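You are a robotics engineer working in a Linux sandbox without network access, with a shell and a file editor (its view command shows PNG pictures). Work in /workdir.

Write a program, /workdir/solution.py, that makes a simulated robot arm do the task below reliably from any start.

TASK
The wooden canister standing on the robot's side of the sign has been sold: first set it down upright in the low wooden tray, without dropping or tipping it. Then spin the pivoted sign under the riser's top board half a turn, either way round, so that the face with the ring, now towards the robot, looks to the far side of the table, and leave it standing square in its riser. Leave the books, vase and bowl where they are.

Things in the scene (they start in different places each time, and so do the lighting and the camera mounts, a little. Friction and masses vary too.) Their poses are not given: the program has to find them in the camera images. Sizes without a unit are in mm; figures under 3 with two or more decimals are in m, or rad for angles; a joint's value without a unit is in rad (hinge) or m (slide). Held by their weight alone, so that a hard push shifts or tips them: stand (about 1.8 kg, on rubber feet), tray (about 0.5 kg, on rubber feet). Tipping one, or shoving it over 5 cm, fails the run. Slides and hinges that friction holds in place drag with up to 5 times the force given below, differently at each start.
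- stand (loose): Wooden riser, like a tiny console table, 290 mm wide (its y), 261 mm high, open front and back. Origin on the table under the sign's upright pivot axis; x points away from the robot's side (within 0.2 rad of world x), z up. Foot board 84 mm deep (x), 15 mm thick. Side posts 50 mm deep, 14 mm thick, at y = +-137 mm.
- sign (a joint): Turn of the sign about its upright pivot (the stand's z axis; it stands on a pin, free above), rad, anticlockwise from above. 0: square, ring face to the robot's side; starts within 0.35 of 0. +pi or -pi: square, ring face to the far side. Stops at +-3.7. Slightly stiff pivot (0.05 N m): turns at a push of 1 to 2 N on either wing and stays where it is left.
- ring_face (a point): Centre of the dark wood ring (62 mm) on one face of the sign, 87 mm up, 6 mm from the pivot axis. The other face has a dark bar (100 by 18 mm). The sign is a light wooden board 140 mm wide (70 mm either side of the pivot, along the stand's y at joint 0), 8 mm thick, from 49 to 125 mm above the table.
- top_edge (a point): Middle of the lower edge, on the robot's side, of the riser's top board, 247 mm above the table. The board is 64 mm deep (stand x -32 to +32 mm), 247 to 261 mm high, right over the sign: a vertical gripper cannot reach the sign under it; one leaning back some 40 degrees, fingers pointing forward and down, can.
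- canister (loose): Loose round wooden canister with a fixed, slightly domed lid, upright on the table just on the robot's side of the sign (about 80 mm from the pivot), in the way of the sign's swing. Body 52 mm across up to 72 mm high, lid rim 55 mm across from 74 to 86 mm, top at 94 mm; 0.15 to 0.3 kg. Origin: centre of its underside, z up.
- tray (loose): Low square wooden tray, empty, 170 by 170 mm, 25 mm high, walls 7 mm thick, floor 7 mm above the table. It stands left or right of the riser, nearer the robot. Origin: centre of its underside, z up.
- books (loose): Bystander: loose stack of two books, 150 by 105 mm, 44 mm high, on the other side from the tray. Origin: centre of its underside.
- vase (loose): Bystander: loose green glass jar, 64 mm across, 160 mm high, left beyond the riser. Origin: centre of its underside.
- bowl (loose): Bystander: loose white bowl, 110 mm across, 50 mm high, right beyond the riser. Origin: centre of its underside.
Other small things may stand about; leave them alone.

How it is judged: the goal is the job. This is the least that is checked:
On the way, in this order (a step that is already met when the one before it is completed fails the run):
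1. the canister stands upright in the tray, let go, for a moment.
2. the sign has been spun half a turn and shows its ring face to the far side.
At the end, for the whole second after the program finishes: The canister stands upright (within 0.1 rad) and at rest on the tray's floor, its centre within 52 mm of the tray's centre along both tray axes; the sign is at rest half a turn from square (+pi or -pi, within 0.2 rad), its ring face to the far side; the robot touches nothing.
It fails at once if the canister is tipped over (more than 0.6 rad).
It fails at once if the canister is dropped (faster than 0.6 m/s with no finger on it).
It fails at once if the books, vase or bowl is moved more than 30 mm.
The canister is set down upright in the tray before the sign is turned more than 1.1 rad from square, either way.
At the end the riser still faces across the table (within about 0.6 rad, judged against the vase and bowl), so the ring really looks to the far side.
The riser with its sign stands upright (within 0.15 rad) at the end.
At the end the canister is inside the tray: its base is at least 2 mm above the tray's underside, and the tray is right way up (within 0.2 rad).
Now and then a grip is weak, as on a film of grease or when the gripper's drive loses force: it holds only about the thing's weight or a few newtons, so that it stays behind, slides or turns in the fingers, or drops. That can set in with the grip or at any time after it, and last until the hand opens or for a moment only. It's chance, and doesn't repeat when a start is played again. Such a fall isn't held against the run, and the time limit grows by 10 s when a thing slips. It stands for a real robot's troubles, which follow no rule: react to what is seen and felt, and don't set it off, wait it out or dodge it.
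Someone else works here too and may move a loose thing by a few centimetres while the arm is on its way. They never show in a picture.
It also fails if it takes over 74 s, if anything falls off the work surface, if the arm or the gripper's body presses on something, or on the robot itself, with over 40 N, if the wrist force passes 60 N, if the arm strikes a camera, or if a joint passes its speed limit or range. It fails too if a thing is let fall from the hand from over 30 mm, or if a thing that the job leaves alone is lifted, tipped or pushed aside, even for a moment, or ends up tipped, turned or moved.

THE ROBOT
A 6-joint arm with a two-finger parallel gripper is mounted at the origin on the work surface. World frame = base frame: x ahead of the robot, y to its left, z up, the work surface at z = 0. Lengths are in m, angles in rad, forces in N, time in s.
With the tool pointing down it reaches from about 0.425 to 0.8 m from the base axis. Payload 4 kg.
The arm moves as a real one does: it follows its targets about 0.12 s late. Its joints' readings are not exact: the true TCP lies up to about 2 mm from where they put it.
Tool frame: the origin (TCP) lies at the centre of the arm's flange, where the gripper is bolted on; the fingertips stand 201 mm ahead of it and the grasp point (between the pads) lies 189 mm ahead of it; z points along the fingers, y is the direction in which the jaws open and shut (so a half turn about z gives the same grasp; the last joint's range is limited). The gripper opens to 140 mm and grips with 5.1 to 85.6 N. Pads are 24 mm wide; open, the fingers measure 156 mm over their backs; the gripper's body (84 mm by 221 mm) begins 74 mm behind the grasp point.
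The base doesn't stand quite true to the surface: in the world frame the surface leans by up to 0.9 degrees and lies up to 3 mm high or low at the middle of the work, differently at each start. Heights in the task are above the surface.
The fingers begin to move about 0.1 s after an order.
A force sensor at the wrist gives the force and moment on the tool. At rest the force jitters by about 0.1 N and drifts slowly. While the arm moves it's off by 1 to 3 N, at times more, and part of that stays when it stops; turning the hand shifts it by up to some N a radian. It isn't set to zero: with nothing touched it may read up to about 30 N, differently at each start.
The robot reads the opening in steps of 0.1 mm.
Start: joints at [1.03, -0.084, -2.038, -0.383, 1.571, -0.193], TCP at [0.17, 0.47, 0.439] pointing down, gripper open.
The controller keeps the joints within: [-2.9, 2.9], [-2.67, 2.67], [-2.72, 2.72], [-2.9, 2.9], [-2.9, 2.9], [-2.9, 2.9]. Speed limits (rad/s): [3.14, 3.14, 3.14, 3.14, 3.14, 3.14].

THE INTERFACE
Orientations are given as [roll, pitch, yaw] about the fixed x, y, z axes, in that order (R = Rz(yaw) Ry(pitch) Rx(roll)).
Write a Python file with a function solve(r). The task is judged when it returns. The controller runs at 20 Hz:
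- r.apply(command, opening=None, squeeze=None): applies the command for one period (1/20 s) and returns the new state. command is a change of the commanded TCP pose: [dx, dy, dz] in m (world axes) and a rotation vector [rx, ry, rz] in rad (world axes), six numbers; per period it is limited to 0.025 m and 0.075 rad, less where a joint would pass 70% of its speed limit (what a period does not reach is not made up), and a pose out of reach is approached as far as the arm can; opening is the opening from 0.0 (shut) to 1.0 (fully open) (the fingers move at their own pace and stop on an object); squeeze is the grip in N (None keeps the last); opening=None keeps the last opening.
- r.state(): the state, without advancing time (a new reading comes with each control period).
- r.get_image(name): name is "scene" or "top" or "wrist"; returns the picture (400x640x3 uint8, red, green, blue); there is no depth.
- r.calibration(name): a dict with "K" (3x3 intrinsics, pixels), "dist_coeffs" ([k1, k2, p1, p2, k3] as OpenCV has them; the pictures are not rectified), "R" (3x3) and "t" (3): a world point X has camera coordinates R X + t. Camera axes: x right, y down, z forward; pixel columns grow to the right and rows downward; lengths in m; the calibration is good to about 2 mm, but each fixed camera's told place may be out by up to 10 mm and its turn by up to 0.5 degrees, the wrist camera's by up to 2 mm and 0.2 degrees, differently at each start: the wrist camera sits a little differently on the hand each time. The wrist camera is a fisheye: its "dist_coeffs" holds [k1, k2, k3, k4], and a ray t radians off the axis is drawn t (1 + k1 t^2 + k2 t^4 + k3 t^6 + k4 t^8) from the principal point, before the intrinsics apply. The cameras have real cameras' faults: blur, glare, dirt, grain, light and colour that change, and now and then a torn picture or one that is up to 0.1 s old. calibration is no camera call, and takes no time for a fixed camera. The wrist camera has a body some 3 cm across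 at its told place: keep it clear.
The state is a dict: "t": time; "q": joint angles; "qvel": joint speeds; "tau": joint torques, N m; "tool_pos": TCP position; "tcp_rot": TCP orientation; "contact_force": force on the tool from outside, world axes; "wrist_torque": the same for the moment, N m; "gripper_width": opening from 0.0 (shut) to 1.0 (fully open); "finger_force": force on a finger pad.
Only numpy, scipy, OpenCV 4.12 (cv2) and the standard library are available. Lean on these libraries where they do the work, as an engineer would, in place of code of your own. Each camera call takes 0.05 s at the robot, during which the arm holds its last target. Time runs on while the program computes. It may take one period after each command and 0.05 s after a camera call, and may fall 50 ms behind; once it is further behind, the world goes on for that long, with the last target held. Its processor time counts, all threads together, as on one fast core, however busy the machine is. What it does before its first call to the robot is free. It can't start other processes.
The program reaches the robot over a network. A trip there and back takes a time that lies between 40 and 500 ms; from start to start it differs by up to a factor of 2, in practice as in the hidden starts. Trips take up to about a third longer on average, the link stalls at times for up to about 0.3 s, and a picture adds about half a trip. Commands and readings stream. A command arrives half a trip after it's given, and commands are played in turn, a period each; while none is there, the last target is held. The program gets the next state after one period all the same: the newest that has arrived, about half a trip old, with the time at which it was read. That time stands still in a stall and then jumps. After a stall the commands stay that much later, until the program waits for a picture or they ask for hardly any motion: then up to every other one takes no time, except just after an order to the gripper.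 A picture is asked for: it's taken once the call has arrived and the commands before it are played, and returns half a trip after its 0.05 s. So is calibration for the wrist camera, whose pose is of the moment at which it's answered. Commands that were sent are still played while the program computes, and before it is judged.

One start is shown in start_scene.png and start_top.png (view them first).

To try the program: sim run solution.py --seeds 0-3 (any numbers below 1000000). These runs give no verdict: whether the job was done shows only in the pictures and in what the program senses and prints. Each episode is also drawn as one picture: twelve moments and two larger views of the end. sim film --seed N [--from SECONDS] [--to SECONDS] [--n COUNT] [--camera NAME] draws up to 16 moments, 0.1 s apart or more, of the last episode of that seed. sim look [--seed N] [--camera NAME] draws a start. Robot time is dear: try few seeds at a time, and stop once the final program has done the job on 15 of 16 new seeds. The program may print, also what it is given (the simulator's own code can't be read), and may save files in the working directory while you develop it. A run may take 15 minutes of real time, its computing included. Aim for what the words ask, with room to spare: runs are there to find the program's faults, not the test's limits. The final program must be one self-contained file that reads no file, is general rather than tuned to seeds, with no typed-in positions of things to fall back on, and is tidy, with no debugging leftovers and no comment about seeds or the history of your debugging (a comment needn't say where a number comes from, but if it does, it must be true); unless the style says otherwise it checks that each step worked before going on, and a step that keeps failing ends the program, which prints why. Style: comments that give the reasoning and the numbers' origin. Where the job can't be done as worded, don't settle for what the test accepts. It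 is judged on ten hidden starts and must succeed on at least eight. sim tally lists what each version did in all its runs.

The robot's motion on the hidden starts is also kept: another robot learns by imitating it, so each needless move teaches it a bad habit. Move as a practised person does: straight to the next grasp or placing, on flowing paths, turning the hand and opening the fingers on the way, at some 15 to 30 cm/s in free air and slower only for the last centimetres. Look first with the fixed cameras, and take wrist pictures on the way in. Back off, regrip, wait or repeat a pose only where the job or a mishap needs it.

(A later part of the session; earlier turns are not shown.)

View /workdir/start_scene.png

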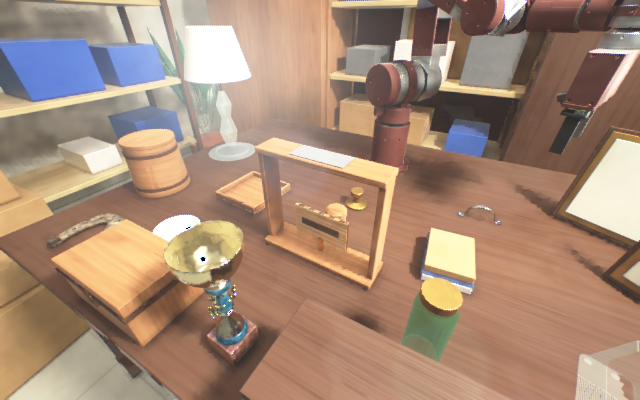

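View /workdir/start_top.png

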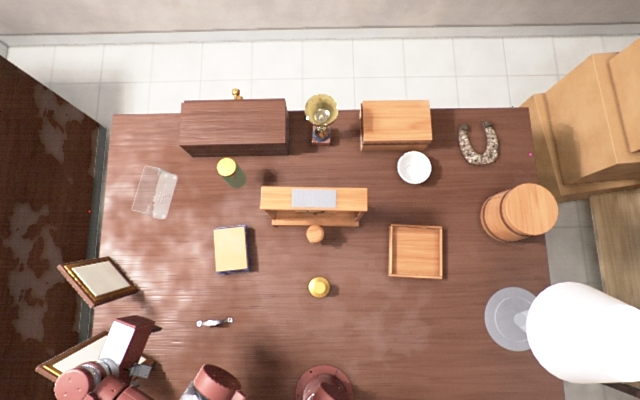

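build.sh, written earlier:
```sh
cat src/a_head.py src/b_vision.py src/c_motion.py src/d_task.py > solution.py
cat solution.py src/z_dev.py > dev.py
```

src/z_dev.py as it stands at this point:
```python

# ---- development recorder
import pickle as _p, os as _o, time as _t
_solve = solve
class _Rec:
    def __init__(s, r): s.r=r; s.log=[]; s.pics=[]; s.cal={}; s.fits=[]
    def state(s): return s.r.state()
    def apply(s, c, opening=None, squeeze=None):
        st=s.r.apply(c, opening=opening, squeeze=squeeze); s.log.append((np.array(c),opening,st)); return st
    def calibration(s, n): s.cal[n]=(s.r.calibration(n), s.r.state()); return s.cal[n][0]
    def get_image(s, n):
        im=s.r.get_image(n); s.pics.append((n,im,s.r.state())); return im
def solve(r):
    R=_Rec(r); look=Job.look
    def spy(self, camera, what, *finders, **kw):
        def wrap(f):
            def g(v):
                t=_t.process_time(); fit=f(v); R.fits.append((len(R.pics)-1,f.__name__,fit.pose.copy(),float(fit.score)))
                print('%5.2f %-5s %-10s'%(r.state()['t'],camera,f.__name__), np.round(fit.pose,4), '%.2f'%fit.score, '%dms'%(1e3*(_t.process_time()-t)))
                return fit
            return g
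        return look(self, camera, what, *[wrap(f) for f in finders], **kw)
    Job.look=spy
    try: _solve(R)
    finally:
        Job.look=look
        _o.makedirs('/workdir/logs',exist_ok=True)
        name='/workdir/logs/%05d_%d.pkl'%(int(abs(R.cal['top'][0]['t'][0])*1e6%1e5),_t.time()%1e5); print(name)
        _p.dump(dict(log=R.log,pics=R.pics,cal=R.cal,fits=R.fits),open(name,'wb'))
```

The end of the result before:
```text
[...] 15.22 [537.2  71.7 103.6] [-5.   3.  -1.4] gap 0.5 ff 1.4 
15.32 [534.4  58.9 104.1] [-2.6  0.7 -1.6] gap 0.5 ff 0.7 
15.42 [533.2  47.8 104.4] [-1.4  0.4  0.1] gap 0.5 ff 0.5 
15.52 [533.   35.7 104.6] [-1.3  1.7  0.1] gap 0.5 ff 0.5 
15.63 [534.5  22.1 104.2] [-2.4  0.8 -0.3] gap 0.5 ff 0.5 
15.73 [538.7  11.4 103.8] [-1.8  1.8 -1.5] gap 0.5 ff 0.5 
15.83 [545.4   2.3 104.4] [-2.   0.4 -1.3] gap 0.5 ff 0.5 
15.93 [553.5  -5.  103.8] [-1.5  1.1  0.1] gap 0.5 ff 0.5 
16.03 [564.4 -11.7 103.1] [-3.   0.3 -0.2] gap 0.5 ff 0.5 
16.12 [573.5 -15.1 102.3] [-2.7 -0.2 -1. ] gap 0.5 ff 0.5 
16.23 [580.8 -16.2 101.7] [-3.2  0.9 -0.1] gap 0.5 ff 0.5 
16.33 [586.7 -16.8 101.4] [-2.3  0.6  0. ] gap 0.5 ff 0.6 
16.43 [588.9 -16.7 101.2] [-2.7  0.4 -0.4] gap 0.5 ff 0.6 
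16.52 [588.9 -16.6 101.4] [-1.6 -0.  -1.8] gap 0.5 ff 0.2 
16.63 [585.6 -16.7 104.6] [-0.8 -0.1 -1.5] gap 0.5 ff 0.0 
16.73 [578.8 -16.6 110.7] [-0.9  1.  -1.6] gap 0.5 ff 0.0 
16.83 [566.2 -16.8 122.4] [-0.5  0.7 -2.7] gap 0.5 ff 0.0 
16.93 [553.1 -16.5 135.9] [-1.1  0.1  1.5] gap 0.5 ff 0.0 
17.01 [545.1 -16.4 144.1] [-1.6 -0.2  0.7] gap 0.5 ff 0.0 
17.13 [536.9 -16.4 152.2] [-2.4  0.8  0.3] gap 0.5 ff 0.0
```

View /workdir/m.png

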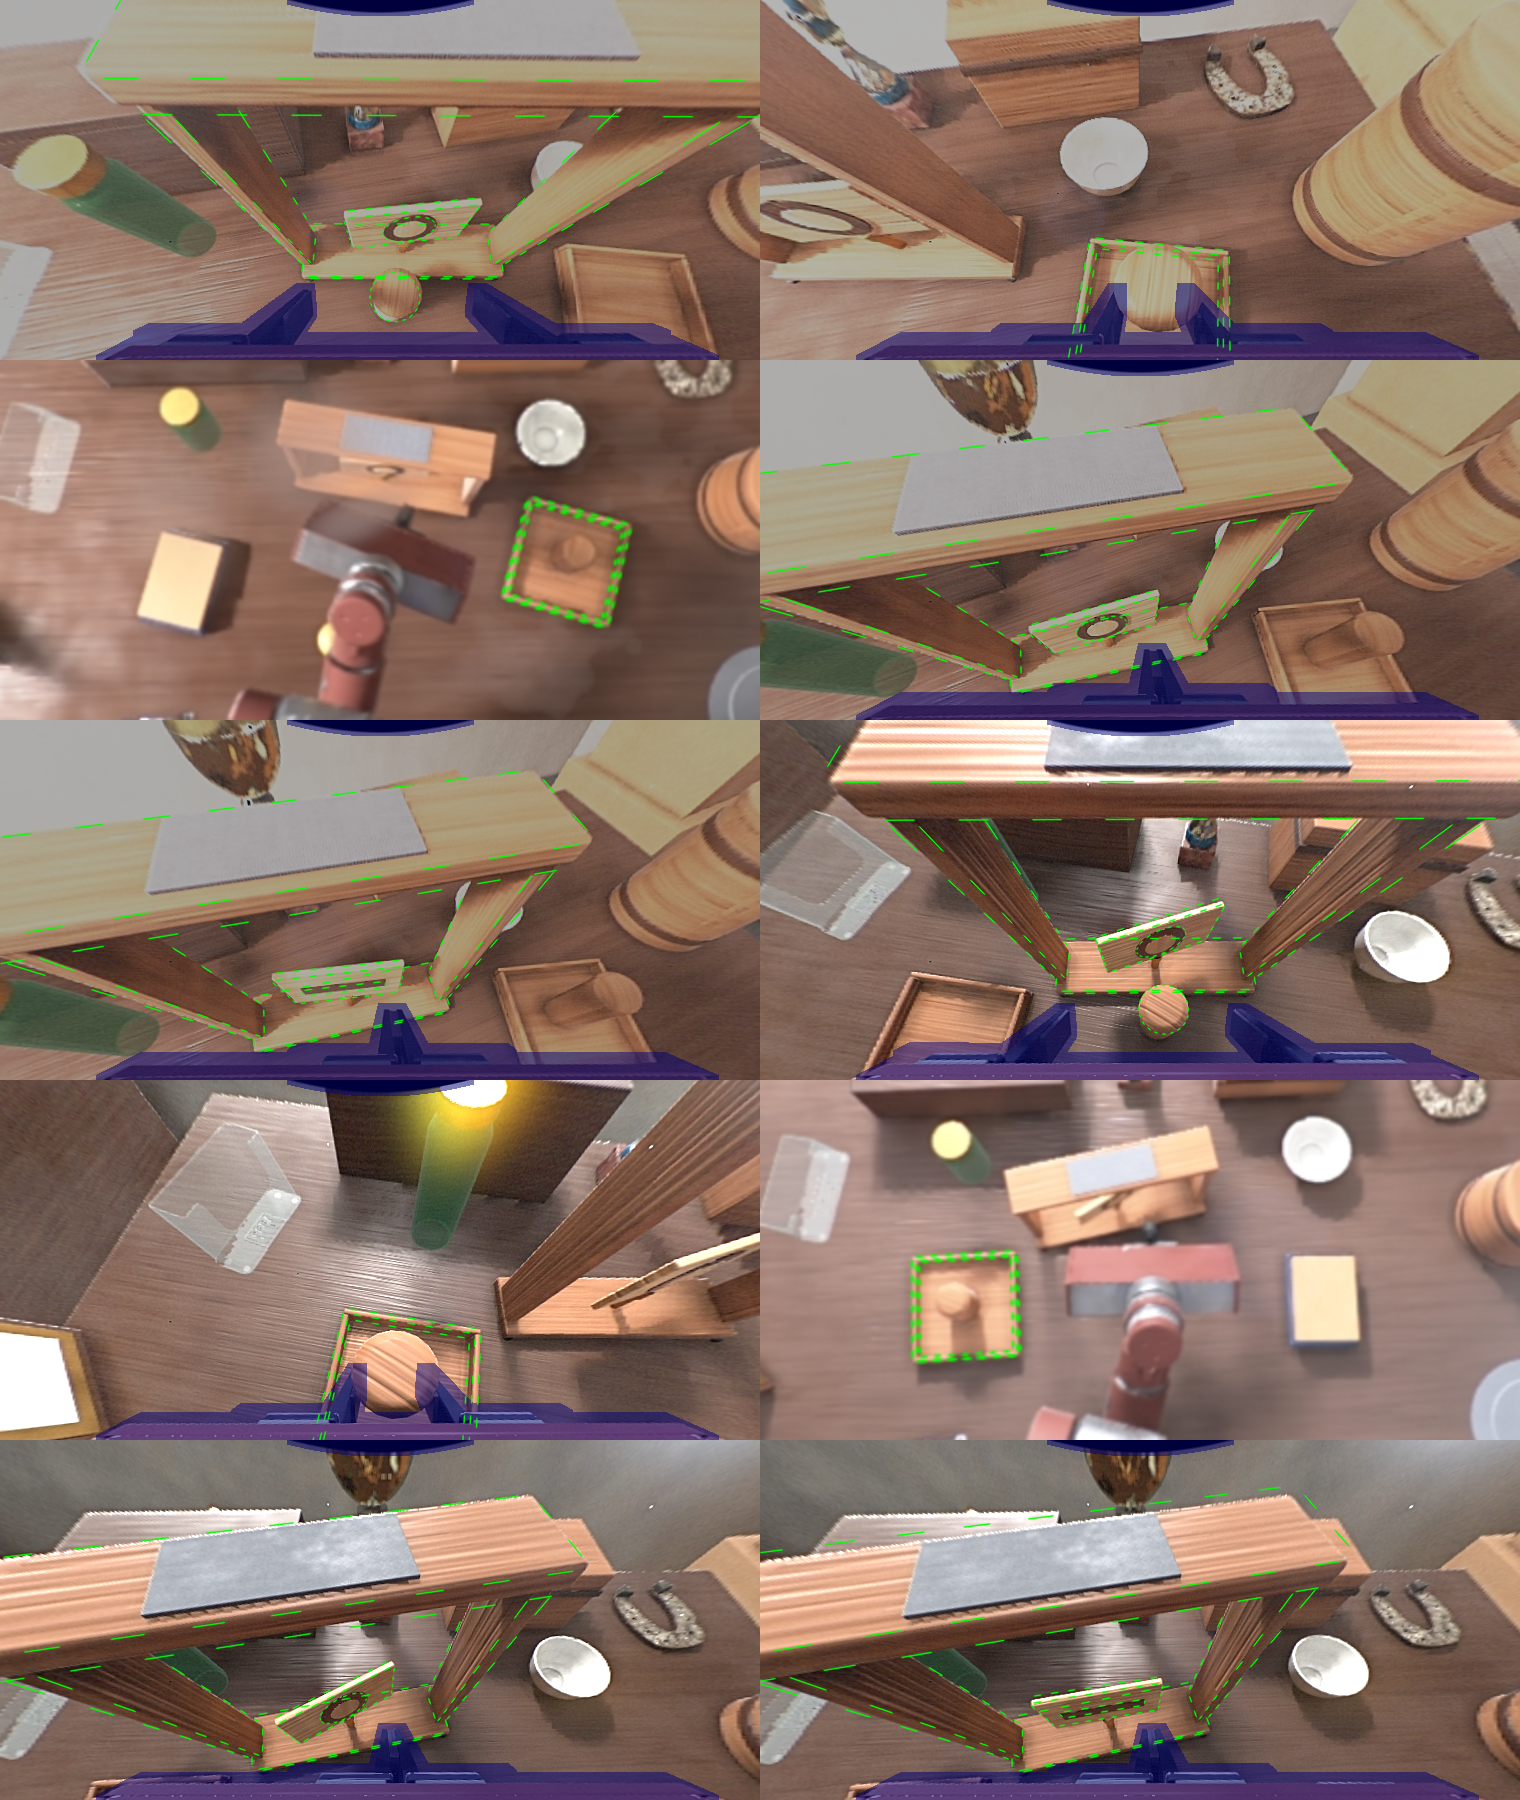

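```bash
cd /workdir; sed -i 's/^_solve = solve/_solve = solve; np.set_printoptions(suppress=True)/' src/z_dev.py; python3 - <<'E'
s=open('src/z_dev.py').read()
s=s.replace("        Job.look=look\n","""        Job.look=look
        G=[(st['t'],st['gripper_width']*140,st['finger_force']) for c,o,st in R.log]
        H=[g for g in G if g[2]>0 and g[1]>20]
        if H: print('held %.1f-%.1f gap'%(H[0][0],H[-1][0]),np.round(np.percentile([g[1] for g in H[3:-3] or H],[0,50,100]),1),'ff',np.round(np.percentile([g[2] for g in H[3:-3] or H],[0,50,100]),1))
""")
open('src/z_dev.py','w').write(s)
E
sh build.sh; sim run dev.py --seeds 2-9 | grep -v -e printed -e drawn
```

```text
seed 2: ran (19.34 s, 0.42 s of it while the program computed)
  peaks (forces smoothed over 0.04 s; joint_speed as a share of its limit): {'wrist_N': 11.17, 'joint_speed': 0.44}; upsets: ['tray was moved 19 mm at 6.5 s']
     0.43 top   stand      [ 0.5969 -0.0176  0.     -0.17  ] 0.46 69ms
     0.51 top   <lambda>   [ 0.443  -0.2936  0.     -0.235 ] 0.56 62ms
     3.54 wrist find_stand [ 0.5841 -0.0168  0.003  -0.17  ] 0.43 69ms
     3.54 wrist find_sign  [ 0.5841 -0.0168  0.003   5.8105] 0.42 18ms
     3.54 wrist find_can   [0.5048 0.0058 0.0042 0.    ] 0.41 9ms
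     7.62 wrist tray       [ 0.4461 -0.3086  0.004  -0.2038] 0.54 76ms
    12.02 top   <lambda>   [ 0.4581 -0.3026  0.004  -0.2238] 0.42 10ms
    12.44 wrist find_stand [ 0.5852 -0.0172 -0.0035 -0.1737] 0.48 48ms
    12.44 wrist find_sign  [ 0.5852 -0.0172 -0.0035 -0.4512] 0.40 21ms
    17.98 wrist find_stand [ 0.5852 -0.0183 -0.0015 -0.1737] 0.45 51ms
    17.98 wrist find_sign  [ 0.5852 -0.0183 -0.0015  2.9978] 0.50 20ms
    Done: the canister is in the tray and the ring faces the far side.
    held 5.0-9.3 gap [51.5 51.5 51.5] ff [18. 18. 18.]
    /workdir/logs/62693_19628.pkl
seed 3: ran (19.09 s, 0.4 s of it while the program computed)
  peaks (forces smoothed over 0.04 s; joint_speed as a share of its limit): {'wrist_N': 19.58, 'joint_speed': 0.4}; upsets: ['tray was moved 25 mm at 3.2 s']
     0.37 top   stand      [ 0.5758 -0.0263  0.      0.03  ] 0.47 70ms
     0.44 top   <lambda>   [ 0.4352 -0.3074  0.     -0.    ] 0.59 60ms
     3.61 wrist find_stand [ 0.5732 -0.0206 -0.0025  0.0262] 0.43 62ms
     3.61 wrist find_sign  [ 0.5732 -0.0206 -0.0025  0.1725] 0.47 18ms
     3.61 wrist find_can   [ 0.49   -0.027  -0.0055  0.    ] 0.50 9ms
     7.70 wrist tray       [ 0.4302 -0.278  -0.005   0.0187] 0.46 70ms
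    11.53 top   <lambda>   [ 0.4197 -0.2975 -0.005   0.0087] 0.41 12ms
    12.03 wrist find_stand [ 0.5732 -0.0214 -0.003   0.0337] 0.47 52ms
    12.03 wrist find_sign  [ 0.5732 -0.0214 -0.003   0.1687] 0.44 21ms
    17.73 wrist find_stand [ 0.5732 -0.0206 -0.0045  0.0262] 0.48 54ms
    17.73 wrist find_sign  [ 0.5732 -0.0206 -0.0045  3.1116] 0.48 22ms
    Done: the canister is in the tray and the ring faces the far side.
    held 5.2-9.2 gap [51.1 51.1 51.1] ff [18. 18. 18.]
    /workdir/logs/06945_19628.pkl
seed 4: ran (19.02 s, 0.38 s of it while the program computed)
  peaks (forces smoothed over 0.04 s; joint_speed as a share of its limit): {'wrist_N': 6.65, 'joint_speed': 0.39}
     0.33 top   stand      [ 0.6205  0.0024  0.     -0.175 ] 0.52 70ms
     0.41 top   <lambda>   [ 0.457   0.3022  0.     -0.025 ] 0.61 59ms
     3.46 wrist find_stand [ 0.6343  0.0036 -0.002  -0.1488] 0.37 49ms
     3.46 wrist find_sign  [ 0.6343  0.0036 -0.002  -0.3775] 0.37 19ms
     3.46 wrist find_can   [ 0.5512  0.0087 -0.0005  0.    ] 0.49 9ms
     7.72 wrist tray       [ 0.4633  0.2998  0.002  -0.0063] 0.60 71ms
    11.59 top   <lambda>   [ 0.4573  0.3028  0.002  -0.0213] 0.53 11ms
    12.07 wrist find_stand [ 0.6298  0.0006  0.0005 -0.1638] 0.48 47ms
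    12.07 wrist find_sign  [ 0.6298  0.0006  0.0005 -0.3588] 0.50 20ms
    17.67 wrist find_stand [ 0.6295  0.0006  0.0005 -0.1638] 0.50 42ms
    17.67 wrist find_sign  [0.6295 0.0006 0.0005 2.9778] 0.57 21ms
    Done: the canister is in the tray and the ring faces the far side.
    held 5.1-9.2 gap [51.  51.  51.5] ff [18. 18. 18.]
    /workdir/logs/34950_19630.pkl
seed 5: ran (19.87 s, 0.46 s of it while the program computed)
  peaks (forces smoothed over 0.04 s; joint_speed as a share of its limit): {'wrist_N': 18.83, 'joint_speed': 0.41}
     0.47 top   stand      [ 0.6191  0.0233  0.     -0.105 ] 0.48 67ms
     0.54 top   <lambda>   [ 0.4335 -0.2895  0.     -0.16  ] 0.57 60ms
     3.62 wrist find_stand [ 0.6214  0.0222 -0.002  -0.0938] 0.42 68ms
     3.62 wrist find_sign  [ 0.6214  0.0222 -0.002   5.8567] 0.58 21ms
     3.62 wrist find_can   [0.5339 0.0259 0.0025 0.    ] 0.41 9ms
     7.86 wrist tray       [ 0.4448 -0.2932 -0.0045 -0.1663] 0.50 80ms
    12.50 top   <lambda>   [ 0.4343 -0.2902 -0.0045 -0.1663] 0.53 10ms
    12.96 wrist find_stand [ 0.6217  0.0229 -0.0005 -0.0975] 0.49 48ms
    12.96 wrist find_sign  [ 0.6217  0.0229 -0.0005  5.8492] 0.56 21ms
    18.48 wrist find_stand [ 0.6225  0.0225 -0.001  -0.0975] 0.44 47ms
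    18.48 wrist find_sign  [ 0.6225  0.0225 -0.001   3.0253] 0.63 25ms
    Done: the canister is in the tray and the ring faces the far side.
    held 5.2-9.6 gap [51.5 51.5 51.5] ff [18. 18. 18.]
    /workdir/logs/07170_19629.pkl
seed 6: ran (19.3 s, 0.38 s of it while the program computed)
  peaks (forces smoothed over 0.04 s; joint_speed as a share of its limit): {'wrist_N': 11.45, 'joint_speed': 0.42}
     0.26 top   stand      [ 0.6014 -0.0149  0.     -0.05  ] 0.47 60ms
     0.33 top   <lambda>   [ 0.4169 -0.2928  0.      0.21  ] 0.43 67ms
     3.49 wrist find_stand [ 0.6033 -0.0153  0.001  -0.0463] 0.40 73ms
     3.49 wrist find_sign  [ 0.6033 -0.0153  0.001  -0.0875] 0.48 22ms
     3.49 wrist find_can   [ 0.5235 -0.0041 -0.0002  0.    ] 0.38 9ms
     7.50 wrist tray       [ 0.4157 -0.2966  0.005   0.21  ] 0.42 72ms
    11.70 top   <lambda>   [ 0.4082 -0.2936  0.005   0.2   ] 0.37 10ms
    12.12 wrist find_stand [ 0.6036 -0.0142  0.0025 -0.05  ] 0.46 46ms
    12.12 wrist find_sign  [ 0.6036 -0.0142  0.0025 -0.0875] 0.54 24ms
    17.95 wrist find_stand [ 0.6036 -0.0138  0.002  -0.0538] 0.43 51ms
    17.95 wrist find_sign  [ 0.6036 -0.0138  0.002   3.1216] 0.58 24ms
    Done: the canister is in the tray and the ring faces the far side.
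    held 5.0-9.1 gap [51.1 51.1 51.1] ff [18. 18. 18.]
    /workdir/logs/15606_19644.pkl
seed 7: ran (18.98 s, 0.38 s of it while the program computed)
  peaks (forces smoothed over 0.04 s; joint_speed as a share of its limit): {'wrist_N': 18.19, 'joint_speed': 0.44}
     0.33 top   stand      [ 0.6066  0.0292  0.     -0.1   ] 0.49 65ms
     0.40 top   <lambda>   [ 0.4547  0.3005  0.     -0.135 ] 0.56 67ms
     3.50 wrist find_stand [ 0.6073  0.0333  0.     -0.1262] 0.41 59ms
     3.50 wrist find_sign  [ 0.6073  0.0333  0.     -0.115 ] 0.50 23ms
     3.50 wrist find_can   [ 0.5275  0.0534 -0.0035  0.    ] 0.47 9ms
     7.40 wrist tray       [ 0.4597  0.3005  0.0005 -0.1288] 0.60 78ms
    11.34 top   <lambda>   [ 0.4567  0.299   0.0005 -0.1238] 0.51 11ms
    11.91 wrist find_stand [ 0.6066  0.0325  0.0005 -0.1225] 0.50 50ms
    11.91 wrist find_sign  [ 0.6066  0.0325  0.0005 -0.1188] 0.47 22ms
    17.64 wrist find_stand [ 0.6062  0.031  -0.0005 -0.1188] 0.51 58ms
    17.64 wrist find_sign  [ 0.6062  0.031  -0.0005  2.9703] 0.57 23ms
    Done: the canister is in the tray and the ring faces the far side.
    held 5.0-8.8 gap [51.5 51.5 51.5] ff [18. 18. 18.]
    /workdir/logs/45966_19645.pkl
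seed 8: ran (19.57 s, 0.38 s of it while the program computed)
  peaks (forces smoothed over 0.04 s; joint_speed as a share of its limit): {'wrist_N': 18.43, 'joint_speed': 0.44}; upsets: ['tray was moved 16 mm at 6.6 s']
     0.33 top   stand      [0.5937 0.0331 0.     0.11  ] 0.52 59ms
     0.39 top   <lambda>   [ 0.4236 -0.3149  0.     -0.14  ] 0.56 62ms
     3.46 wrist find_stand [0.5907 0.0372 0.     0.1175] 0.42 80ms
     3.46 wrist find_sign  [0.5907 0.0372 0.     0.0875] 0.54 23ms
     3.46 wrist find_can   [ 0.5146  0.0254 -0.001   0.    ] 0.50 10ms
     7.69 wrist tray       [ 0.4292 -0.2937 -0.0005 -0.1525] 0.58 76ms
    12.07 top   <lambda>   [ 0.4292 -0.3012 -0.0005 -0.1425] 0.44 9ms
    12.51 wrist find_stand [ 0.5907  0.0368 -0.0015  0.1175] 0.53 55ms
    12.51 wrist find_sign  [ 0.5907  0.0368 -0.0015  0.0912] 0.55 20ms
    18.22 wrist find_stand [ 0.5904  0.0387 -0.0025  0.11  ] 0.52 50ms
    18.22 wrist find_sign  [ 0.5904  0.0387 -0.0025  3.2741] 0.60 23ms
    Done: the canister is in the tray and the ring faces the far side.
    held 5.0-9.1 gap [51.5 51.5 51.5] ff [18. 18. 18.]
    /workdir/logs/30191_19646.pkl
seed 9: ran (18.95 s, 0.35 s of it while the program computed)
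  peaks (forces smoothed over 0.04 s; joint_speed as a share of its limit): {'wrist_N': 19.09, 'joint_speed': 0.44}; upsets: ['tray was moved 22 mm at 6.5 s']
     0.31 top   stand      [ 0.6359 -0.0104  0.      0.11  ] 0.43 60ms
     0.36 top   <lambda>   [ 0.419 -0.288  0.    -0.275] 0.51 66ms
     3.49 wrist find_stand [ 0.6243 -0.0191  0.0015  0.1175] 0.43 56ms
     3.49 wrist find_sign  [ 0.6243 -0.0191  0.0015 -0.1675] 0.55 22ms
     3.49 wrist find_can   [ 0.5438 -0.0111 -0.0042  0.    ] 0.49 10ms
     7.54 wrist tray       [ 0.3978 -0.308   0.003  -0.2625] 0.30 69ms
    11.61 top   <lambda>   [ 0.4098 -0.3005  0.003  -0.2825] 0.43 14ms
    12.05 wrist find_stand [ 0.625  -0.0183 -0.0015  0.1137] 0.48 54ms
    12.05 wrist find_sign  [ 0.625  -0.0183 -0.0015 -0.1713] 0.60 22ms
    17.61 wrist find_stand [ 0.625  -0.0183 -0.002   0.11  ] 0.44 51ms
    17.61 wrist find_sign  [ 0.625  -0.0183 -0.002   3.2628] 0.63 23ms
    Done: the canister is in the tray and the ring faces the far side.
    held 5.0-8.9 gap [51.1 51.1 51.1] ff [18. 18. 18.]
    /workdir/logs/33737_19646.pkl
8 run
```

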